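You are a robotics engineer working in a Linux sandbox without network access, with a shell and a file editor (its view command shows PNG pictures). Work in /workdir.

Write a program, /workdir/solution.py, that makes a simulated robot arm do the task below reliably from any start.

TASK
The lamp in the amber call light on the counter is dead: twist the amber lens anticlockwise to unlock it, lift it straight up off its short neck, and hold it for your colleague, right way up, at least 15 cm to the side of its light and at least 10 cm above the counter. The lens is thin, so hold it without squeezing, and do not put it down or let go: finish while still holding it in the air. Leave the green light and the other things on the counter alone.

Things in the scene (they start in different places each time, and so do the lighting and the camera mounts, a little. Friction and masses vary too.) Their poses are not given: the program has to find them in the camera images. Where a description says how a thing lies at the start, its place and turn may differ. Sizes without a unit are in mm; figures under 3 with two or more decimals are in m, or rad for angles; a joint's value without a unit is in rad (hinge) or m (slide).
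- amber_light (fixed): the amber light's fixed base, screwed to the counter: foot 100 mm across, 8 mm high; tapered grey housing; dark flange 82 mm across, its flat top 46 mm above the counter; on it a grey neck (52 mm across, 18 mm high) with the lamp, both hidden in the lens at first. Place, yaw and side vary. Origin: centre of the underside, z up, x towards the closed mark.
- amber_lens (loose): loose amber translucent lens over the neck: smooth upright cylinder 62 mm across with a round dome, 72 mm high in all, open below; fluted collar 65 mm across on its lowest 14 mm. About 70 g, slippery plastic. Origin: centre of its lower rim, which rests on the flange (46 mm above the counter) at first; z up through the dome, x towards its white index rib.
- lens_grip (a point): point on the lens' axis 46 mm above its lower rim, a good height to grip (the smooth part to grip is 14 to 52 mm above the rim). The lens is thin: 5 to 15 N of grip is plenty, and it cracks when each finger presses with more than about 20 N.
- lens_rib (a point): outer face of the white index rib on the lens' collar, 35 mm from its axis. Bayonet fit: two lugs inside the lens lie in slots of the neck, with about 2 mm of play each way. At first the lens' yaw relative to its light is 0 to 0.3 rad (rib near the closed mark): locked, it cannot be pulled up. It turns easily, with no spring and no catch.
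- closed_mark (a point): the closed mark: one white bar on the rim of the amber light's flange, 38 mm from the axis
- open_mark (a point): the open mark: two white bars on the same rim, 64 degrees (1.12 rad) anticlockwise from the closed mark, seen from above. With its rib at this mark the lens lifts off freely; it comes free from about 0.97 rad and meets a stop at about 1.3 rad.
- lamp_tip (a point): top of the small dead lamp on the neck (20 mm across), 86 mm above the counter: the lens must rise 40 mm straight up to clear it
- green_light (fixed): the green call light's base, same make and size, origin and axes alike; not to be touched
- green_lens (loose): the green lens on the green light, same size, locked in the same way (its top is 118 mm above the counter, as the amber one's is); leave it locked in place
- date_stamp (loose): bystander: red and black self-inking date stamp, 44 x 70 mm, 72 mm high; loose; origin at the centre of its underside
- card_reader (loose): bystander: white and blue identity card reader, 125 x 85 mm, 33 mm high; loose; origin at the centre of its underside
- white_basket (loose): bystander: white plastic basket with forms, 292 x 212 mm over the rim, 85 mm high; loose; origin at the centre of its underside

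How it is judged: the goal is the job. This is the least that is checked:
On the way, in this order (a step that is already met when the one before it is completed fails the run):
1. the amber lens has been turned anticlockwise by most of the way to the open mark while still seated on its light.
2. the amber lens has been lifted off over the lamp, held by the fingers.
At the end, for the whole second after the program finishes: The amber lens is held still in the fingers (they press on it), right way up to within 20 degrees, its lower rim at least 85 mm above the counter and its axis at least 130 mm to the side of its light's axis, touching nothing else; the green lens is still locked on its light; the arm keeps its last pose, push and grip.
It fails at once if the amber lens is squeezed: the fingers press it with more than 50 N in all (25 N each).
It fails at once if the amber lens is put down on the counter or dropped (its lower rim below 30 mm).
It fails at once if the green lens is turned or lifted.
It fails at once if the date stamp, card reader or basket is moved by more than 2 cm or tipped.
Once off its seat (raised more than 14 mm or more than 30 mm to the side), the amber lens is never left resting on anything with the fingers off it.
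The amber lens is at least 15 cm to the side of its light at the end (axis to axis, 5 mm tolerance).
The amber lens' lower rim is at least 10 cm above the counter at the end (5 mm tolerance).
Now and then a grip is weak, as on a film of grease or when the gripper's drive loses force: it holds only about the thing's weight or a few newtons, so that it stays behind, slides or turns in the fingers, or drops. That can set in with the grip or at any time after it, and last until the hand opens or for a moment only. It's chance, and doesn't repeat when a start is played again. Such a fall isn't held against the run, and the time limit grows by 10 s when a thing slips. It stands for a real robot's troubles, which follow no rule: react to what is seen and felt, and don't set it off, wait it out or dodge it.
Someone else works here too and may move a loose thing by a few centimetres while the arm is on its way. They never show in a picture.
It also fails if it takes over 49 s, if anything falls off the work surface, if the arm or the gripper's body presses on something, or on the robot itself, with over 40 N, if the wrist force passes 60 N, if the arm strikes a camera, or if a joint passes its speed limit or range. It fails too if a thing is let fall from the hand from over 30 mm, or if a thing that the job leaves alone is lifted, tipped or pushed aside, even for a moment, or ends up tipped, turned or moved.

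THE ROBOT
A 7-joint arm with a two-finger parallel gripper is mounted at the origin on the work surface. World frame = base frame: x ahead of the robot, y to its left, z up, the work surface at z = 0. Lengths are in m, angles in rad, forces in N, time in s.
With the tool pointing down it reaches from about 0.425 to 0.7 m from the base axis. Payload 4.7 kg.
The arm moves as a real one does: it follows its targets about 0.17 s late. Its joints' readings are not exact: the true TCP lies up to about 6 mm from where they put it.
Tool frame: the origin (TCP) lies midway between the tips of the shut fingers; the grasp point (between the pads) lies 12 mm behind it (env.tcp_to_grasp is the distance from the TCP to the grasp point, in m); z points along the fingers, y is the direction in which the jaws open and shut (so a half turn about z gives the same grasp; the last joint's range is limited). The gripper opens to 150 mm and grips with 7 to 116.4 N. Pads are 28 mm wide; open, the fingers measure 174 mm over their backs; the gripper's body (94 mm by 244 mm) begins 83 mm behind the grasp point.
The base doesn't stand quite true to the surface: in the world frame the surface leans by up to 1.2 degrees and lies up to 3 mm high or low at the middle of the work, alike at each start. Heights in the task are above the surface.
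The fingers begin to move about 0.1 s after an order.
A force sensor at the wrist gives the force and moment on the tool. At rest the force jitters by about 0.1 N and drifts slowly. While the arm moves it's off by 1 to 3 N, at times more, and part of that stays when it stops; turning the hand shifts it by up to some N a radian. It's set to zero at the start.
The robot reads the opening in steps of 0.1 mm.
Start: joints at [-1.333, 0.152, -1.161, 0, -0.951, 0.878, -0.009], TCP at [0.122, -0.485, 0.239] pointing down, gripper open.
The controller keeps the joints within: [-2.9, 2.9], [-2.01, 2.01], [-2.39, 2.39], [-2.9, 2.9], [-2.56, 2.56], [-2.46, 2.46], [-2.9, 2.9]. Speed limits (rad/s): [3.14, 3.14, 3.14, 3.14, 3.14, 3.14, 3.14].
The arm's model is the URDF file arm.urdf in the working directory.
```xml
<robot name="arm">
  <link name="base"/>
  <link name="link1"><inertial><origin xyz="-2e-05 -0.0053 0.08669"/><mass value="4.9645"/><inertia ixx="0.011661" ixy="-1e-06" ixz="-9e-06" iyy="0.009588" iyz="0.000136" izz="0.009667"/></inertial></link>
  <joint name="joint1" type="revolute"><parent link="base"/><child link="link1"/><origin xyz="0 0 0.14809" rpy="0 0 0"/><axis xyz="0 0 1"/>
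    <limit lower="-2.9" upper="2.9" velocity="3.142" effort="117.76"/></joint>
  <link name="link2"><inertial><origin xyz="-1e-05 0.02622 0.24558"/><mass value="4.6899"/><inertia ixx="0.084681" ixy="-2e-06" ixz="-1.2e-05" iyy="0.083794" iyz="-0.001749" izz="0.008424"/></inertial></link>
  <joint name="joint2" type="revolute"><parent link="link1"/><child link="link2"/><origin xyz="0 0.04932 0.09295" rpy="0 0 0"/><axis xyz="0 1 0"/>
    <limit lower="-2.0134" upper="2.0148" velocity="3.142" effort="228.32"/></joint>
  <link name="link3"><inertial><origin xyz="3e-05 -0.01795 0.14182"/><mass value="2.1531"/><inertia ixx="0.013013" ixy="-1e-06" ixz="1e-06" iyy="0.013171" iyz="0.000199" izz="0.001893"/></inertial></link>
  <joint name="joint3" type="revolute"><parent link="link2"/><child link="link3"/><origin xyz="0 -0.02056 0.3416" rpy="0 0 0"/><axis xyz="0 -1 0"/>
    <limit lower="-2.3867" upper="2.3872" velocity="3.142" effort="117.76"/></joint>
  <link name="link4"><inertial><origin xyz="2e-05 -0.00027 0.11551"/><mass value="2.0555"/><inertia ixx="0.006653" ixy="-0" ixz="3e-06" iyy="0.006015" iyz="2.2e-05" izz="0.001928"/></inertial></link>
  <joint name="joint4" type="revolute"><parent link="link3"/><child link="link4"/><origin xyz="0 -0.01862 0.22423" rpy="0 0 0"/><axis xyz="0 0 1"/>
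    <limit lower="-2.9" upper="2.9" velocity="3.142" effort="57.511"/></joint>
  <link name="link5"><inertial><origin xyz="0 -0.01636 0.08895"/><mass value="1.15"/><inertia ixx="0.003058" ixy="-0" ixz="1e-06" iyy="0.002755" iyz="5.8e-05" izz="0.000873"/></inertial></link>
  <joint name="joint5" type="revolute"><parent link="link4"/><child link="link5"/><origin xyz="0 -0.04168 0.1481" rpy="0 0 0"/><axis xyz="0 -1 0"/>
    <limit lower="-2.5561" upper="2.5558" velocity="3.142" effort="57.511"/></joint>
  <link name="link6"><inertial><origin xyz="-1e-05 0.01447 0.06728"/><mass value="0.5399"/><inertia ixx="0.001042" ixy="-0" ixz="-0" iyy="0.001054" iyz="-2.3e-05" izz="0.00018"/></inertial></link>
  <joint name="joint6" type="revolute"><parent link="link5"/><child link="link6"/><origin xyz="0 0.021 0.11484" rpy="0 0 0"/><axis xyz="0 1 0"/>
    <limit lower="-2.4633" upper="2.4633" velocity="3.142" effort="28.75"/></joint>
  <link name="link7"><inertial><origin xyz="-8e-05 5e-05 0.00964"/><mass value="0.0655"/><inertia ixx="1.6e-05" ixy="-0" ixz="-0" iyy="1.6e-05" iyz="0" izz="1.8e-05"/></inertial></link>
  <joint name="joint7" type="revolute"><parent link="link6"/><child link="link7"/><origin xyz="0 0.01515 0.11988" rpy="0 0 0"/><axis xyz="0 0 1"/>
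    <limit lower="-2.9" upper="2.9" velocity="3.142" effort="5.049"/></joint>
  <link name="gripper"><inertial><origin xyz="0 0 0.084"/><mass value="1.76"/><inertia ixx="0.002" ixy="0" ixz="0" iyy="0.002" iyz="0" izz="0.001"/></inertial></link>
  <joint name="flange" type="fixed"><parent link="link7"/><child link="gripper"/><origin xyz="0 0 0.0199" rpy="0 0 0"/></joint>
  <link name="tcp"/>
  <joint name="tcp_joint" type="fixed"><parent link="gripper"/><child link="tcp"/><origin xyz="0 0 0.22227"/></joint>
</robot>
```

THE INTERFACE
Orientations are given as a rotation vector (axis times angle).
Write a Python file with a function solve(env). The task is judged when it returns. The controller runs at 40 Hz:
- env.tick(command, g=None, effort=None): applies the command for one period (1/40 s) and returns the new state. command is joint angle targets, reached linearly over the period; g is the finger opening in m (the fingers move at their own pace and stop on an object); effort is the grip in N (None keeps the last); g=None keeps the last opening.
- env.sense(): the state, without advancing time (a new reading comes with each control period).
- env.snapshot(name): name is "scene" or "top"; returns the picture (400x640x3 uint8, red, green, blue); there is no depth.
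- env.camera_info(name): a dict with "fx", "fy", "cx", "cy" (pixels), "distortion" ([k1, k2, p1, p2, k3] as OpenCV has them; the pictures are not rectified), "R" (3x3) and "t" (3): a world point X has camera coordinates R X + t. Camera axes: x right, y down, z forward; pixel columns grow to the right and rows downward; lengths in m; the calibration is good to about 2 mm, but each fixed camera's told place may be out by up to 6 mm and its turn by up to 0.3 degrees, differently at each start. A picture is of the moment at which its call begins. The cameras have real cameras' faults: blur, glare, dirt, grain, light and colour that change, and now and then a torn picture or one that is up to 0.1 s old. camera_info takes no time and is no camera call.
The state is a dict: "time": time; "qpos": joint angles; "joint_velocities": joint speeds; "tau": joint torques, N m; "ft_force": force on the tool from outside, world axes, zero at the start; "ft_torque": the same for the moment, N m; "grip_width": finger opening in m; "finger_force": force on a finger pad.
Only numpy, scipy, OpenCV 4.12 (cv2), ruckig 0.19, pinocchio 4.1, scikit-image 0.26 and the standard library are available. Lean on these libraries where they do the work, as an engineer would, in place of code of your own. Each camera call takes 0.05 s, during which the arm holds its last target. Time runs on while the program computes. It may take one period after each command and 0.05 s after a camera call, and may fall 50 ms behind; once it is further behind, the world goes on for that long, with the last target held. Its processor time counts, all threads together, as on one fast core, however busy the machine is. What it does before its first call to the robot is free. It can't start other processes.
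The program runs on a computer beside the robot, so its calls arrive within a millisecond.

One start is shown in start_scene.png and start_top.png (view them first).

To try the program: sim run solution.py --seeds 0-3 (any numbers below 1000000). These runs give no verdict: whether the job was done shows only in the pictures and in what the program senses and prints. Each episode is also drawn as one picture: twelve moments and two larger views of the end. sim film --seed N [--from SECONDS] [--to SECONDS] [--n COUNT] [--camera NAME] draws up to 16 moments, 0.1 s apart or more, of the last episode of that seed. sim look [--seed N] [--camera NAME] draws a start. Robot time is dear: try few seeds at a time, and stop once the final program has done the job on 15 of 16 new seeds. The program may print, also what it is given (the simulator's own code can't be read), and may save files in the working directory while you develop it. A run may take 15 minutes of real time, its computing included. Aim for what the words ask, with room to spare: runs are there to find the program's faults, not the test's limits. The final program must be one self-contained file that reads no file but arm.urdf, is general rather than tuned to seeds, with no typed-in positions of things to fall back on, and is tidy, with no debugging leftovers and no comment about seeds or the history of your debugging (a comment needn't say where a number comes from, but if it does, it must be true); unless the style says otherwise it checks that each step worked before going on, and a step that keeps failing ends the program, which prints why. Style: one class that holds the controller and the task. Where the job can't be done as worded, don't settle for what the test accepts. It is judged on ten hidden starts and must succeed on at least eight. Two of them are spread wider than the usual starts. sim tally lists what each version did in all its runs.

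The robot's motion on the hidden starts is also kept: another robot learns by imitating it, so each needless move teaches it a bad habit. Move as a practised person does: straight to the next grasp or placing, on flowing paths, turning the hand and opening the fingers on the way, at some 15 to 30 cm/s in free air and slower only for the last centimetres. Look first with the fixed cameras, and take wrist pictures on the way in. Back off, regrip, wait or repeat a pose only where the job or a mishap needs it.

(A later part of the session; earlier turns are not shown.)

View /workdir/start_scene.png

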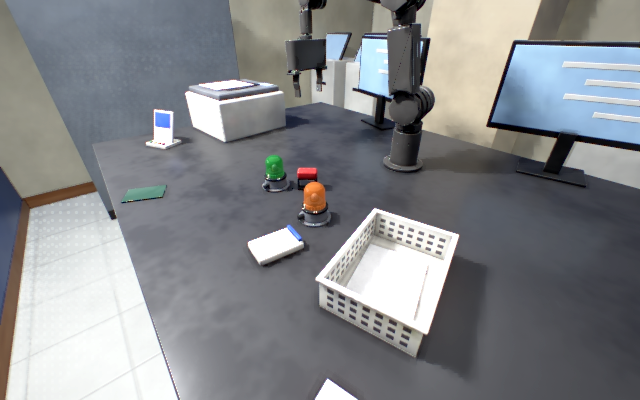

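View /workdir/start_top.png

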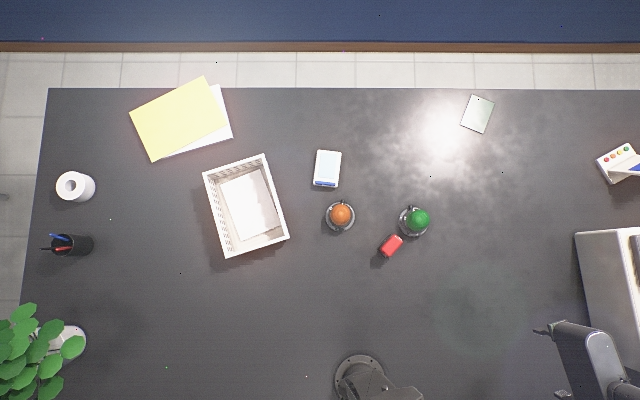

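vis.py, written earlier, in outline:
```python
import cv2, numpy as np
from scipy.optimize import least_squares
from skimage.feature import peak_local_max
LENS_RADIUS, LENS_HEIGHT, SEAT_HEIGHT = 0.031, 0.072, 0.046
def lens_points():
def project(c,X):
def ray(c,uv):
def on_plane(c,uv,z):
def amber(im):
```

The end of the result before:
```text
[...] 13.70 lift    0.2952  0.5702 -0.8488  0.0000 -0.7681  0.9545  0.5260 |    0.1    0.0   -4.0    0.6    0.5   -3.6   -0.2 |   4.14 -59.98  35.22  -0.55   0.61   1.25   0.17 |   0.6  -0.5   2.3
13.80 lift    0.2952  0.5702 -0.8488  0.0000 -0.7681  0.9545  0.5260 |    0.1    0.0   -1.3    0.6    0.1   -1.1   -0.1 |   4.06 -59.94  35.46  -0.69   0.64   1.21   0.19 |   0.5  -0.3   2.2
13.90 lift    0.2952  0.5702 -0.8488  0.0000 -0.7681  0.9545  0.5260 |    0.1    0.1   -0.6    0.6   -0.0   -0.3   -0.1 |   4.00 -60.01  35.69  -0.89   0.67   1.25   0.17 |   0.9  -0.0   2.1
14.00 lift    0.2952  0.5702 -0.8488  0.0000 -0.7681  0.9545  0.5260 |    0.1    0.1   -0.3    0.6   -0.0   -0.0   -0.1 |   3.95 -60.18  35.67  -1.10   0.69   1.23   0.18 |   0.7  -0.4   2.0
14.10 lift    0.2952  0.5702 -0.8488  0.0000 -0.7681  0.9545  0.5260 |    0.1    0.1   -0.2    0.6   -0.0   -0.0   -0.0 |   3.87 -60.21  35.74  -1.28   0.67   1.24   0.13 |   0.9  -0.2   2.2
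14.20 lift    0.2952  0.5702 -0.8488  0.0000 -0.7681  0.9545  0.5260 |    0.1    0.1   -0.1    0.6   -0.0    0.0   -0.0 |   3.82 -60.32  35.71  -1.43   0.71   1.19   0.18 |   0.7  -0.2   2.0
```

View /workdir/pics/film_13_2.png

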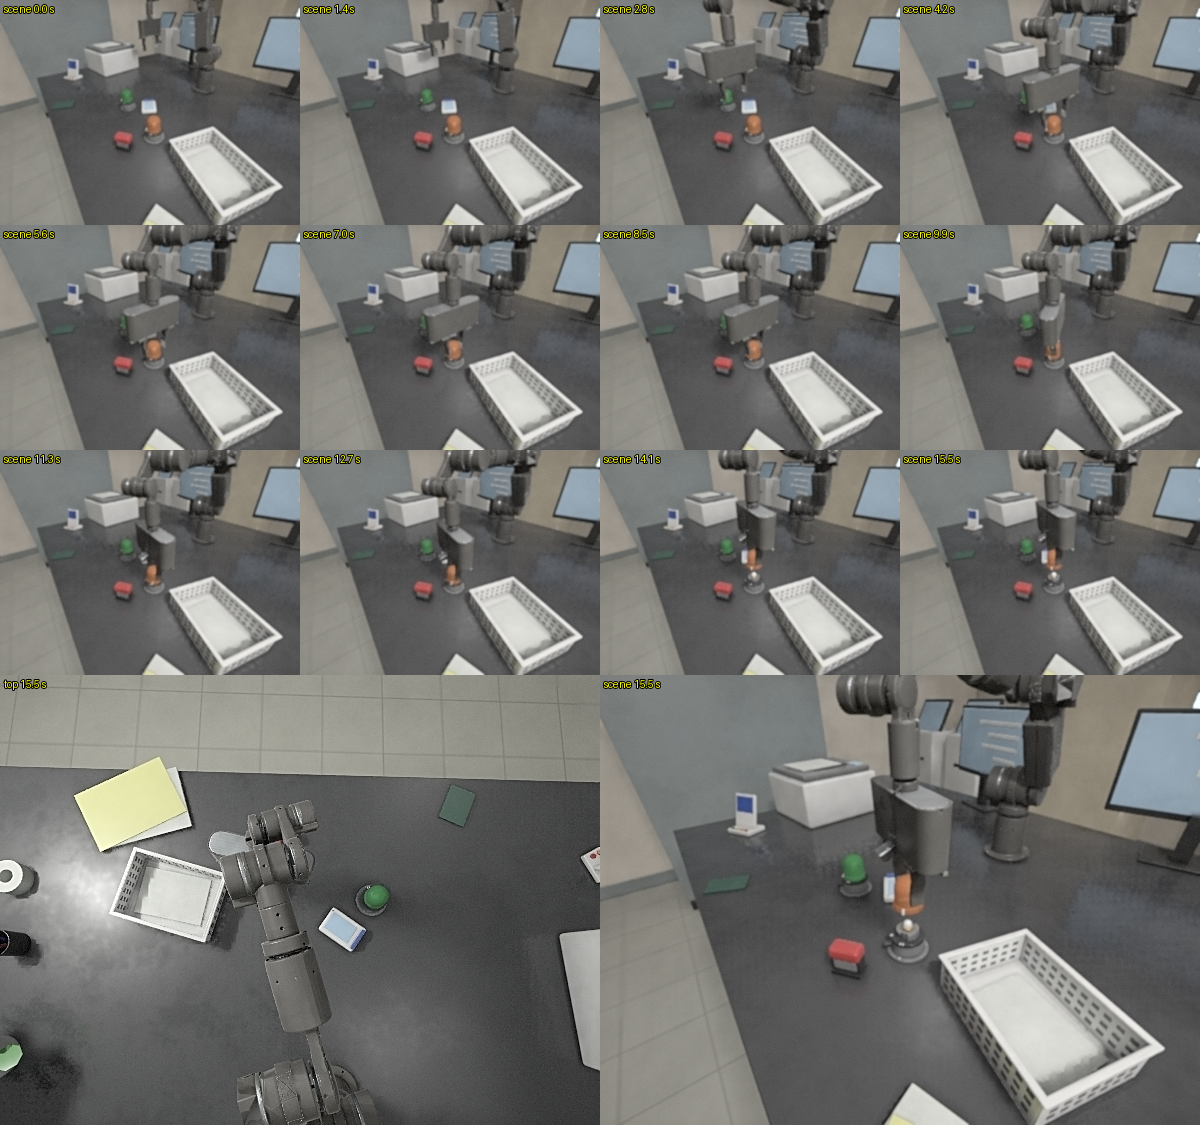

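```bash
cd /workdir; cat > clut.py <<'E'
from vis import *
import pickle
t=[]
for k in range(12):
    d=pickle.load(open(f'data/g{k}.pkl','rb'))
    im=np.median(d['img']['top'],0).astype(np.uint8)
    sm=cv2.GaussianBlur(im,(0,0),1.3)
    e=cv2.Canny(sm,45,90,L2gradient=True)
    o=im[...,::-1].copy();o[e>0]=(255,0,255)
    t.append(o[60:330,150:550])
cv2.imwrite('pics/z.png',np.vstack([np.hstack(t[i*4:i*4+4]) for i in range(3)]))
E
python3 clut.py
```

View /workdir/pics/z.png

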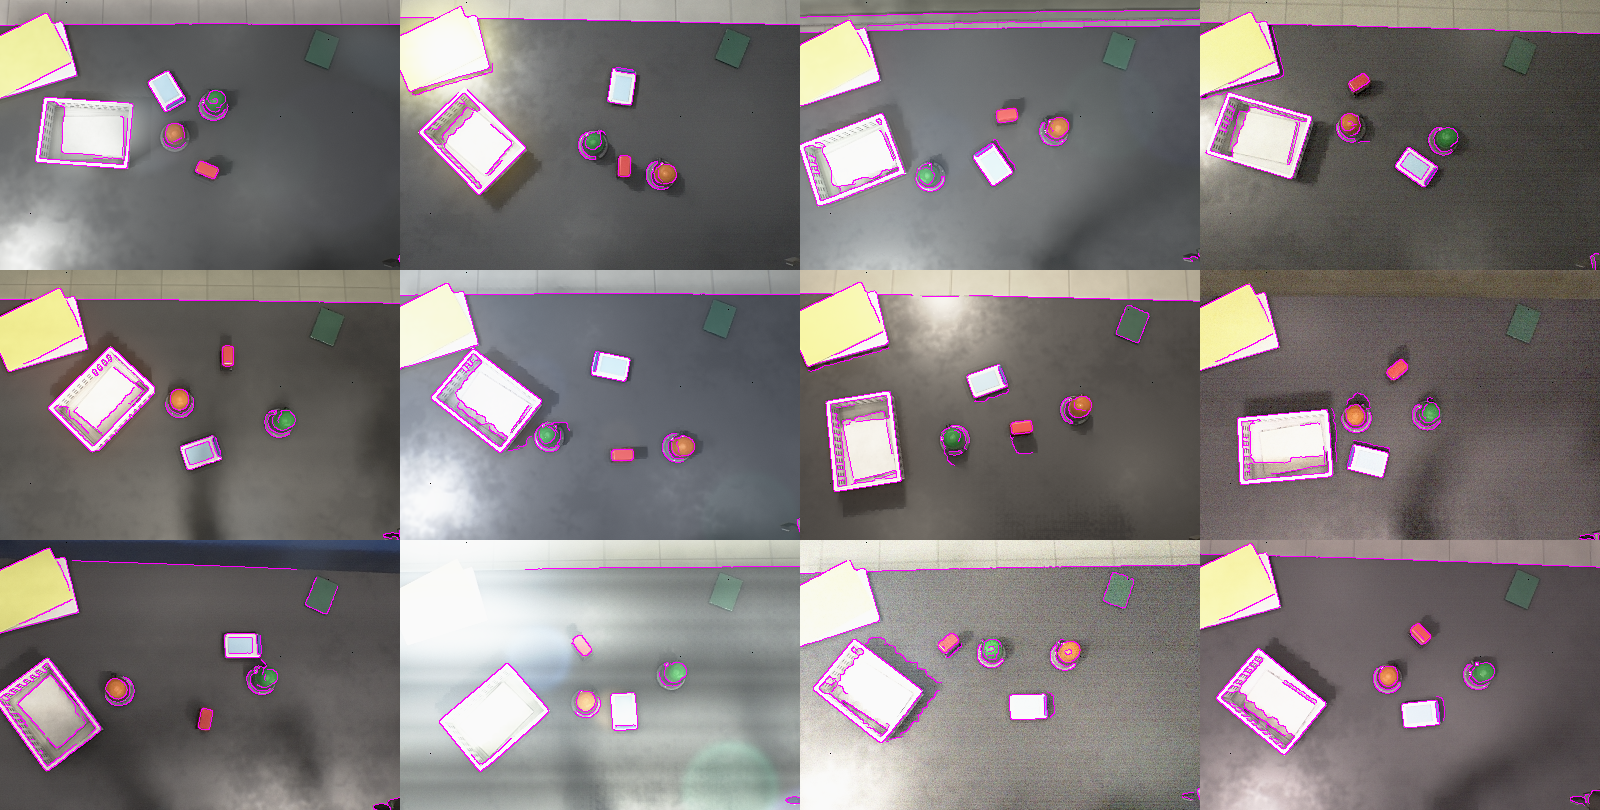

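```bash
cd /workdir; cat > solution.py <<'E'
"""Twist the amber lens off its call light and hold it up beside the light.

The fixed cameras place the lens to a few millimetres; the rest is done by feel. The hand yields to the seated lens,
twists until the bayonet's stop is felt, eases back to the open mark, lifts and carries. A lens that slips is looked
for and taken again. Positions are those of the grasp point between the pads, in the base frame.
"""
from types import SimpleNamespace

import cv2
import numpy as np
import pinocchio as pin
from ruckig import InputParameter, Ruckig, Trajectory
from scipy.ndimage import binary_fill_holes
from skimage.feature import peak_local_max

PERIOD = 1 / 40
UP = np.array([0.0, 0.0, 1.0])

# The lens and its light (m)
LENS_RADIUS = 0.031
COLLAR_RADIUS = 0.0325
COLLAR_HEIGHT = 0.014
DOME_START = 0.052
LENS_HEIGHT = 0.072
SEAT_HEIGHT = 0.046
FOOT_RADIUS = 0.050
LIGHT_HEIGHT = SEAT_HEIGHT + LENS_HEIGHT

# Gripping
GRIP_HEIGHT = 0.042         # grasp point above the lens' rim
OPENING = 0.098
CLOSING_SPEED = 0.08
TOUCH_EFFORT = 7.0          # N, while the fingers find the lens
HOLD_EFFORT = 13.0          # N
WIDTH_TOLERANCE = 0.004

# Twisting
FREE_TURN = 0.9             # rad that a locked lens can always turn short of its stop
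MAX_TURN = 1.55             # rad, by which a sound grip must have met the stop
EASE_BACK = 0.16            # rad, from the stop to the open mark
STOP_TORQUE = 0.25          # N m

# Carrying
LIFT = 0.065
HOLD_DISTANCE = 0.185       # from the light's axis
HOLD_HEIGHT = 0.135         # of the lens' rim
REACH = (0.43, 0.68)
TRAVEL_SPEED = 0.28
BUMP_FORCE = 8.0            # N
ATTEMPTS = 5


class LensRemover:
    """The arm's controller and the task."""

    def __init__(self, env):
        self.env = env
        self.model = pin.buildModelFromUrdf("arm.urdf")
        tcp = self.model.frames[self.model.getFrameId("tcp")]
        placement = tcp.placement * pin.SE3(np.eye(3), -env.tcp_to_grasp * UP)
        self.frame = self.model.addFrame(pin.Frame("grasp", tcp.parentJoint, placement, pin.FrameType.OP_FRAME))
        self.data = self.model.createData()
        self.cameras = {name: self.make_camera(name) for name in ("top", "scene")}
        self.state = env.sense()
        self.q = np.array(self.state["qpos"])
        self.position, self.rotation = self.forward(self.q)
        self.opening, self.effort = self.state["grip_width"], TOUCH_EFFORT
        self.force_zero = np.zeros(3)
        self.light = None           # the lens' centre when on its seat
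        self.clutter = None         # outlines of the other things, as points seen from above

    # ------------------------------------------------------------------ the task

    def run(self):
        lens = self.survey()
        self.approach(lens)
        print('close', self.close(), self.state['time'])
        print('twist', self.twist(), self.state['time'])
        print('carry', self.carry(), self.state['time'])
        self.wait(0.4)
        print('sag', self.sag(), self.state['time'], self.state['grip_width'])

    def survey(self):
        """Find the seated lens and the things around it."""
        for _ in range(ATTEMPTS):
            pictures = self.take_pictures()
            lens = self.find_lens(pictures, [(UP, SEAT_HEIGHT + LENS_HEIGHT / 2)])
            if lens is not None:
                self.light = lens.centre
                self.clutter = self.find_clutter(pictures["top"], lens)
                return lens
        raise RuntimeError("the amber lens is not to be seen")

    def approach(self, lens):
        grasp = lens.centre + (GRIP_HEIGHT - LENS_HEIGHT / 2) * UP
        rotation = self.choose_jaws(grasp)
        self.opening = OPENING
        above = np.append(grasp[:2], LIGHT_HEIGHT + 0.045)
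        for _ in self.glide(self.leg(above, rotation), self.leg(grasp, speed=0.14, overlap=0.5)):
            pass
        self.wait(0.1)

    def close(self):
        """Close gently, letting the lens centre the hand, then grip. True if the lens is between the pads."""
        self.effort = TOUCH_EFFORT
        self.opening = self.state["grip_width"]
        self.force_zero = self.state["ft_force"].copy()
        for count in range(round(2.0 / PERIOD)):
            self.opening = max(self.opening - CLOSING_SPEED * PERIOD, 2 * LENS_RADIUS - 0.016)
            if count < 6:
                self.force_zero += (self.state["ft_force"] - self.force_zero) / 2
            else:
                self.give_way()
            self.step()
            if self.state["grip_width"] < 2 * LENS_RADIUS + 0.0015 and self.state["finger_force"] > TOUCH_EFFORT / 2:
                break
        self.effort = HOLD_EFFORT
        for _ in range(4):
            self.give_way()
            self.step()
        return self.holding()

    def twist(self):
        """Turn anticlockwise until the stop is felt, then ease back to the open mark. True if the stop was felt."""
        torque_zero = self.state["ft_torque"][2]
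        turned = speed = 0.0
        felt = 0
        while felt < 2:
            if turned > MAX_TURN:
                return False
            wanted = 1.0 if turned < FREE_TURN else 0.5
            speed += np.clip(wanted - speed, -3 * PERIOD, 4 * PERIOD)
            turned += speed * PERIOD
            self.rotation = pin.exp3(speed * PERIOD * UP) @ self.rotation
            self.give_way()
            self.step()
            felt = felt + 1 if torque_zero - self.state["ft_torque"][2] > STOP_TORQUE else 0
        lead = pin.log3(self.rotation @ self.forward(self.state["qpos"])[1].T)[2]
        print('turned', turned - lead)
        count = 10
        for _ in range(count):
            self.rotation = pin.exp3(-(lead + EASE_BACK) / count * UP) @ self.rotation
            self.give_way()
            self.step()
        return True

    def carry(self):
        """Lift the lens straight up, then take it to the side."""
        clear = self.position + LIFT * UP
        hold = np.append(self.choose_hold(), HOLD_HEIGHT + GRIP_HEIGHT)
        print('offset', (self.forward(self.state["qpos"])[0] - self.light) * 1e3, 'light', self.light, 'hold', hold)
        for _ in self.glide(self.leg(clear, speed=0.1), self.leg(hold, speed=0.2, overlap=0.35)):
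            if not self.holding():
                return False
        return True

    def holding(self):
        return abs(self.state["grip_width"] - 2 * LENS_RADIUS) < WIDTH_TOLERANCE

    def choose_jaws(self, grasp):
        """The downward hand orientation that keeps the open fingers away from other things with little turning."""
        yaw_now = np.arctan2(self.rotation[1, 0], self.rotation[0, 0])
        swing = np.arctan2(grasp[1], grasp[0]) - np.arctan2(self.position[1], self.position[0])

        def cost(turn):
            jaws = np.array([-np.sin(yaw_now + swing + turn), np.cos(yaw_now + swing + turn)])
            room = self.clearance(grasp[:2] + np.outer([-1, 1], jaws) * (OPENING / 2 + 0.006)).min()
            return 0.01 * abs(turn + swing / 2) - min(room, 0.07)

        turns = np.linspace(-np.pi / 2, np.pi / 2, 37) - swing / 2
        turn = min(turns[np.abs(self.q[6] - turns - MAX_TURN / 2) < 2.8 - MAX_TURN / 2], key=cost)
        return pin.rpy.rpyToMatrix(np.pi, 0, yaw_now + swing + turn)

    def choose_hold(self):
        """A spot beside the light, within reach, with bare counter under it and under the way there."""
        angles = np.linspace(0, 2 * np.pi, 36, endpoint=False)
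        spots = self.light[:2] + HOLD_DISTANCE * np.column_stack([np.cos(angles), np.sin(angles)])

        def cost(spot):
            radius = np.linalg.norm(spot)
            room = self.clearance(np.linspace(self.position[:2], spot, 7)[2:])
            return (5 * max(REACH[0] - radius, radius - REACH[1], 0)
                    - min(room.min(), 0.06) - min(room[-1], 0.12) + 0.05 * abs(radius - np.mean(REACH)))

        return min(spots, key=cost)

    def clearance(self, points):
        """Distance from each point to the nearest other thing, seen from above."""
        return np.linalg.norm(points[:, None] - self.clutter, axis=2).min(axis=1, initial=1.0)

    # ------------------------------------------------------------------ motion

    def forward(self, q):
        pin.framesForwardKinematics(self.model, self.data, np.asarray(q))
        pose = self.data.oMf[self.frame]
        return pose.translation.copy(), pose.rotation.copy()

    def inverse(self, q, position, rotation):
        """Joint angles near q for a pose, by damped least squares."""
        for _ in range(3):
            at, turned = self.forward(q)
            error = np.concatenate([position - at, pin.log3(rotation @ turned.T)])
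            jacobian = pin.computeFrameJacobian(self.model, self.data, q, self.frame, pin.LOCAL_WORLD_ALIGNED)
            q = q + jacobian.T @ np.linalg.solve(jacobian @ jacobian.T + 1e-4 * np.eye(6), error)
            q = np.clip(q, self.model.lowerPositionLimit + 0.05, self.model.upperPositionLimit - 0.05)
        return q

    def step(self):
        """Command the present pose and grip for one period."""
        change = self.inverse(self.q, self.position, self.rotation) - self.q
        self.q = self.q + change / max(1.0, np.max(np.abs(change) / (0.7 * self.model.velocityLimit * PERIOD)))
        self.state = self.env.tick(self.q, self.opening, self.effort)

    def wait(self, seconds):
        for _ in range(round(seconds / PERIOD)):
            self.step()

    def give_way(self):
        """Move the target with the force on the hand, and with the play that it has taken up in the joints."""
        force = self.state["ft_force"] - self.force_zero
        velocity = 0.003 * (force - np.clip(force, -1.5, 1.5))
        velocity[:2] += 3.0 * (self.forward(self.state["qpos"])[0] - self.position)[:2]
        self.position = self.position + np.clip(velocity, -0.03, 0.03) * PERIOD

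    @staticmethod
    def leg(position, rotation=None, speed=TRAVEL_SPEED, overlap=0.0):
        """One stretch of a move; it sets off `overlap` seconds before the one before it ends."""
        return SimpleNamespace(position=position, rotation=rotation, speed=speed, overlap=overlap)

    def glide(self, *legs):
        """Run jerk-limited legs that blend into each other and curve around the base, yielding after each period."""
        def polar(point):
            return np.array([np.hypot(point[0], point[1]), np.arctan2(point[1], point[0]), point[2]])

        plans, end = [], 0.0
        position, rotation = self.position, self.rotation
        for leg in legs:
            shift = polar(leg.position) - polar(position)
            turn = np.zeros(3) if leg.rotation is None else pin.log3(leg.rotation @ rotation.T)
            length = np.linalg.norm(shift * [1, np.hypot(*leg.position[:2]), 1])
            length = max(length, np.linalg.norm(turn) * leg.speed / 1.2, 1e-4)
            limits, profile = InputParameter(1), Trajectory(1)
            limits.current_position, limits.target_position = [0.0], [1.0]
            limits.max_velocity, limits.max_acceleration = [leg.speed / length], [0.6 / length]
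            limits.max_jerk = [3.0 / length]
            Ruckig(1).calculate(limits, profile)
            start = max(end - leg.overlap, 0.0)
            plans.append((start, profile, shift, turn))
            end = max(end, start + profile.duration)
            position, rotation = leg.position, pin.exp3(turn) @ rotation
        origin, rotation = polar(self.position), self.rotation
        for now in np.arange(PERIOD, end + PERIOD, PERIOD):
            place, self.rotation = origin, rotation
            for start, profile, shift, turn in plans:
                share = profile.at_time(np.clip(now - start, 0.0, profile.duration))[0][0]
                place = place + share * shift
                self.rotation = pin.exp3(share * turn) @ self.rotation
            self.position = np.array([place[0] * np.cos(place[1]), place[0] * np.sin(place[1]), place[2]])
            self.step()
            yield end - now

    # ------------------------------------------------------------------ vision

    def make_camera(self, name):
        info = self.env.camera_info(name)
        rotation, shift = np.asarray(info["R"], float), np.asarray(info["t"], float)
        matrix = np.array([[info["fx"], 0, info["cx"]], [0, info["fy"], info["cy"]], [0, 0, 1]], float)
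        return SimpleNamespace(rotation=rotation, shift=shift, origin=-rotation.T @ shift, matrix=matrix,
                               distortion=np.asarray(info["distortion"], float))

    def take_pictures(self):
        """The median of three pictures from each camera, against grain and torn frames."""
        pictures = {}
        for name in self.cameras:
            a, b, c = (self.env.snapshot(name) for _ in range(3))
            pictures[name] = np.maximum(np.minimum(a, b), np.minimum(np.maximum(a, b), c))
        return pictures

    @staticmethod
    def project(camera, points):
        return cv2.projectPoints(np.reshape(points, (-1, 3)), cv2.Rodrigues(camera.rotation)[0], camera.shift,
                                 camera.matrix, camera.distortion)[0][:, 0]

    @staticmethod
    def rays(camera, pixels):
        plane = cv2.undistortPoints(np.reshape(pixels, (-1, 1, 2)).astype(float), camera.matrix, camera.distortion)
        rays = np.column_stack([plane[:, 0], np.ones(len(plane))]) @ camera.rotation
        return rays / np.linalg.norm(rays, axis=1, keepdims=True)

    def at_height(self, camera, pixels, height):
        rays = self.rays(camera, pixels)
        return camera.origin + rays * (height - camera.origin[2]) / rays[:, 2:]

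    def outline(self, camera, centre, axis):
        """The lens' silhouette in a picture, as a polygon."""
        dome = [(LENS_RADIUS * np.cos(a), DOME_START + (LENS_HEIGHT - DOME_START) * np.sin(a))
                for a in np.linspace(0, 1.4, 4)]
        radii, heights = np.array([(COLLAR_RADIUS, 0), (COLLAR_RADIUS, COLLAR_HEIGHT), *dome]).T[..., None, None]
        angles = np.linspace(0, 2 * np.pi, 20, endpoint=False)
        ring = np.column_stack([np.cos(angles), np.sin(angles)]) @ np.linalg.svd(axis[None])[2][1:]
        points = centre + radii * ring + (heights - LENS_HEIGHT / 2) * axis
        return cv2.convexHull(self.project(camera, points).astype(np.float32))[:, 0]

    @staticmethod
    def amber_blobs(picture):
        """The amber patches of about the lens' size in a picture, each with its pixels and its contrast."""
        red, green, blue = cv2.split(cv2.GaussianBlur(picture.astype(np.float32), (0, 0), 0.8))
        amber = np.maximum(np.minimum(red - green, 2 * (green - blue)), 0)
        contrast = cv2.GaussianBlur(amber, (0, 0), 4) - cv2.blur(amber, (51, 51))
        blobs = []
        for row, column in peak_local_max(contrast, min_distance=12, threshold_abs=8, num_peaks=8):
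            top, left = max(row - 36, 0), max(column - 36, 0)
            patch = amber[top:row + 36, left:column + 36]
            core = np.s_[row - top - 4:row - top + 5, column - left - 4:column - left + 5]
            level = (np.percentile(patch, 30) + np.median(patch[core])) / 2
            mask = cv2.morphologyEx((patch > level).astype(np.uint8), cv2.MORPH_OPEN, np.ones((3, 3), np.uint8))
            labels = cv2.connectedComponents(mask, connectivity=4)[1]
            mask = binary_fill_holes(labels == 1 + np.bincount(labels[core].ravel(), minlength=2)[1:].argmax())
            if mask.sum() >= 40:
                pixels = np.argwhere(mask)[:, ::-1] + (left, top)
                blobs.append(SimpleNamespace(pixels=pixels, contrast=contrast[row, column]))
        return blobs

    def fit_blob(self, camera, blob, axis, height):
        """Lay the lens' silhouette over a blob: where that puts its centre, and how well the two overlap."""
        middle = blob.pixels.mean(axis=0)
        guess = self.at_height(camera, middle, height)[0]
        outline = self.outline(camera, guess, axis)
        moments = cv2.moments(outline)
        shift = middle - np.array([moments["m10"], moments["m01"]]) / moments["m00"]
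        shared = sum(cv2.pointPolygonTest(outline, point, False) >= 0 for point in (blob.pixels - shift).tolist())
        return SimpleNamespace(camera=camera, pixel=middle + shift,
                               centre=self.at_height(camera, middle + shift, height)[0],
                               overlap=shared / (len(blob.pixels) + moments["m00"] - shared))

    def find_lens(self, pictures, poses):
        """The lens' centre and axis, given the (axis, centre height) pairs that it may have; None if it is not seen."""
        axis, height = poses[0]
        fits = {}
        for name, camera in self.cameras.items():
            fits[name] = []
            for blob in self.amber_blobs(pictures[name]):
                place = self.at_height(camera, blob.pixels.mean(axis=0), height)[0]
                if place[0] > 0 and 0.25 < np.linalg.norm(place[:2]) < 0.9:
                    fit = self.fit_blob(camera, blob, axis, height)
                    fit.score = blob.contrast * fit.overlap ** 2
                    fits[name].append(fit)
        top = max(fits["top"], key=lambda f: f.score)
        scene = max(fits["scene"], key=lambda f: f.score)
        print('overlap', top.overlap, scene.overlap, (top.centre - scene.centre) * 1e3)
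        normal, target = 2 * np.outer(UP, UP), 2 * height * UP
        for fit in (top, scene):
            ray = self.rays(fit.camera, fit.pixel)[0]
            across = np.eye(3) - np.outer(ray, ray)
            normal, target = normal + across, target + across @ fit.camera.origin
        return SimpleNamespace(centre=np.linalg.solve(normal, target), axis=axis)

    def find_clutter(self, picture, lens):
        """Edge points of everything but the lens and its light, put at about the height of the fingertips."""
        camera = self.cameras["top"]
        edges = cv2.Canny(cv2.GaussianBlur(picture, (0, 0), 1.3), 45, 90, L2gradient=True)
        angles = np.linspace(0, 2 * np.pi, 20, endpoint=False)
        foot = np.append(lens.centre[:2], 0) + FOOT_RADIUS * np.column_stack([np.cos(angles), np.sin(angles), 0 * angles])
        own = np.vstack([self.outline(camera, lens.centre, lens.axis), self.project(camera, foot)])
        own = cv2.convexHull(np.round(own).astype(np.int32))
        cv2.fillConvexPoly(edges, own, 0)
        cv2.polylines(edges, [own], True, 0, thickness=9)
        points = self.at_height(camera, np.argwhere(edges)[::2, ::-1], 0.07)[:, :2]
        return points[np.linalg.norm(points - lens.centre[:2], axis=1) < 0.35]

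    def sag(self):
        camera = self.cameras["scene"]
        centre = self.forward(self.state["qpos"])[0] - (GRIP_HEIGHT - LENS_HEIGHT / 2) * UP
        outline = self.outline(camera, centre, UP)
        blobs = [b for b in self.amber_blobs(self.env.snapshot("scene")) if np.linalg.norm(b.pixels.mean(0) - outline.mean(0)) < 30]
        return [(b.pixels[:, 1].max() - outline[:, 1].max(), len(b.pixels)) for b in blobs]


def solve(env):
    LensRemover(env).run()
E
cat > harness.py <<'E'

import pickle as _pk
class _Spy:
    def __init__(s, env):
        s.e=env; s.tcp_to_grasp=env.tcp_to_grasp; s.log=[]; s.pics=[]; s.r=None
    def sense(s): return s.e.sense()
    def camera_info(s,n): return s.e.camera_info(n)
    def snapshot(s,n):
        t=s.e.sense()['time']; im=s.e.snapshot(n); s.pics.append((t,n,im)); return im
    def tick(s,q,g=None,effort=None):
        import sys
        f=sys._getframe(2)
        while f.f_code.co_name in ('glide','wait','step','<genexpr>'): f=f.f_back
        tag=f.f_code.co_name
        g,effort=_inject(s,tag,g,effort)
        st=s.e.tick(q,g,effort); r=s.r; p,R=r.forward(st['qpos'])
        s.log.append(dict(st,tag=tag[:7],cmd=np.r_[r.position,np.arctan2(r.rotation[1,0],r.rotation[0,0])],qc=q,p=p,R=R,g=g,eff=effort))
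        return st
def _inject(s,tag,g,e): return g,e
def _patch(r): pass
#INJECT
_solve=solve
def solve(env):
    np.set_printoptions(precision=3,suppress=True)
    spy=_Spy(env); init=LensRemover.__init__
    def i2(self,e): init(self,e); spy.r=self; _patch(self)
    LensRemover.__init__=i2
    try: _solve(spy)
    finally:
        LensRemover.__init__=init
        r=spy.r; name='x%03d_y%+04d'%(round(r.light[0]*1e3),round(r.light[1]*1e3)) if r.light is not None else 'none'
        L=spy.log; tags=[]
        for l in L:
            if not tags or tags[-1][0]!=l['tag']: tags.append([l['tag'],l['time'],l['ft_force'],0])
            tags[-1][3]=max(tags[-1][3],np.linalg.norm(l['ft_force']-tags[-1][2]))
        print('LOG',name,'end %.1f'%env.sense()['time'],'maxff %.1f'%max([l['finger_force'] for l in L]+[0]),' '.join('%s@%.1f(%.0fN)'%(a,b,d) for a,b,c,d in tags))
        for n in ('scene','top'): spy.snapshot(n)
        _pk.dump(L,open(f'data/{name}.pkl','wb')); _pk.dump((spy.pics,{n:env.camera_info(n) for n in ('top','scene')}),open(f'data/{name}.pics','wb'))
E
cat > dev.sh <<'E'
#!/bin/bash
# usage: dev.sh seeds [inject file]
cat solution.py harness.py > dev.py
[ -n "$2" ] && sed -i "/^#INJECT/r $2" dev.py
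sim run dev.py --seeds $1
E
chmod +x dev.sh; ./dev.sh 0-3
```

```text
seed 0: ran (11.02 s)
  peaks (forces smoothed over 0.04 s; joint_speed as a share of its limit): {'wrist_N': 8.43, 'joint_speed': 0.32}
  printed:
    overlap 0.8080289423755307 0.924084758059008 [15.791  9.708  0.   ]
    close True 5.4
    turned 1.0525239486989089
    twist True 7.075
    offset [ 0.051 -7.084  6.897] light [0.583 0.109 0.085] hold [0.409 0.172 0.177]
    carry True 9.175
    sag [(np.float64(-1.2533111572265625), 622)] 9.575 0.062937
    LOG x583_y+109 end 9.6 maxff 13.0 approac@0.3(5N) close@4.8(4N) twist@5.4(7N) carry@7.1(5N) run@9.2(2N)
seed 1: ran (10.57 s)
  peaks (forces smoothed over 0.04 s; joint_speed as a share of its limit): {'wrist_N': 12.55, 'joint_speed': 0.32}
  printed:
    overlap 0.9391734921738525 0.8973384917423233 [-8.419  2.423  0.   ]
    close True 4.675
    turned 1.2286566670320782
    twist True 6.7
    offset [ -6.889 -15.914   9.063] light [ 0.603 -0.154  0.081] hold [ 0.484 -0.296  0.177]
    carry True 8.725
    sag [(np.float64(1.80816650390625), 333)] 9.125 0.06216
    LOG x603_y-154 end 9.2 maxff 13.5 approac@0.3(6N) close@4.0(4N) twist@4.7(8N) carry@6.7(7N) run@8.8(3N)
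seed 2: ran (11.97 s)
  peaks (forces smoothed over 0.04 s; joint_speed as a share of its limit): {'wrist_N': 15.83, 'joint_speed': 0.32}
  printed:
    overlap 0.8552064394352847 0.8996193780655349 [ 9.094 -4.611  0.   ]
    close True 6.05
    turned 1.2022498473197627
    twist True 8.025
    offset [ -4.028 -12.847   8.101] light [0.62  0.196 0.083] hold [0.438 0.228 0.177]
    carry True 10.125
    sag [(np.float64(1.219512939453125), 687)] 10.525 0.061716
    LOG x620_y+196 end 10.6 maxff 13.0 approac@0.3(5N) close@5.4(12N) twist@6.1(15N) carry@8.1(4N) run@10.2(1N)
seed 3: ran (9.85 s)
  peaks (forces smoothed over 0.04 s; joint_speed as a share of its limit): {'wrist_N': 8.59, 'joint_speed': 0.32}
  printed:
    overlap 0.9088206805875664 0.9255648815875489 [ 0.055 -6.755  0.   ]
    close True 3.9
    turned 1.1726320446668996
    twist True 5.8
    offset [-2.327 -2.735  6.623] light [ 0.441 -0.159  0.081] hold [ 0.441 -0.344  0.177]
    carry True 8.0
    sag [(np.float64(-0.05493927001953125), 252)] 8.4 0.061605
    LOG x441_y-159 end 8.4 maxff 13.0 approac@0.3(5N) close@3.2(1N) twist@3.9(6N) carry@5.8(6N) run@8.0(5N)
seed 0 drawn, picture: /workdir/pics/film_17_0.png
seed 1 drawn, picture: /workdir/pics/film_17_1.png
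seed 2 drawn, picture: /workdir/pics/film_17_2.png
seed 3 drawn, picture: /workdir/pics/film_17_3.png
4 run
```

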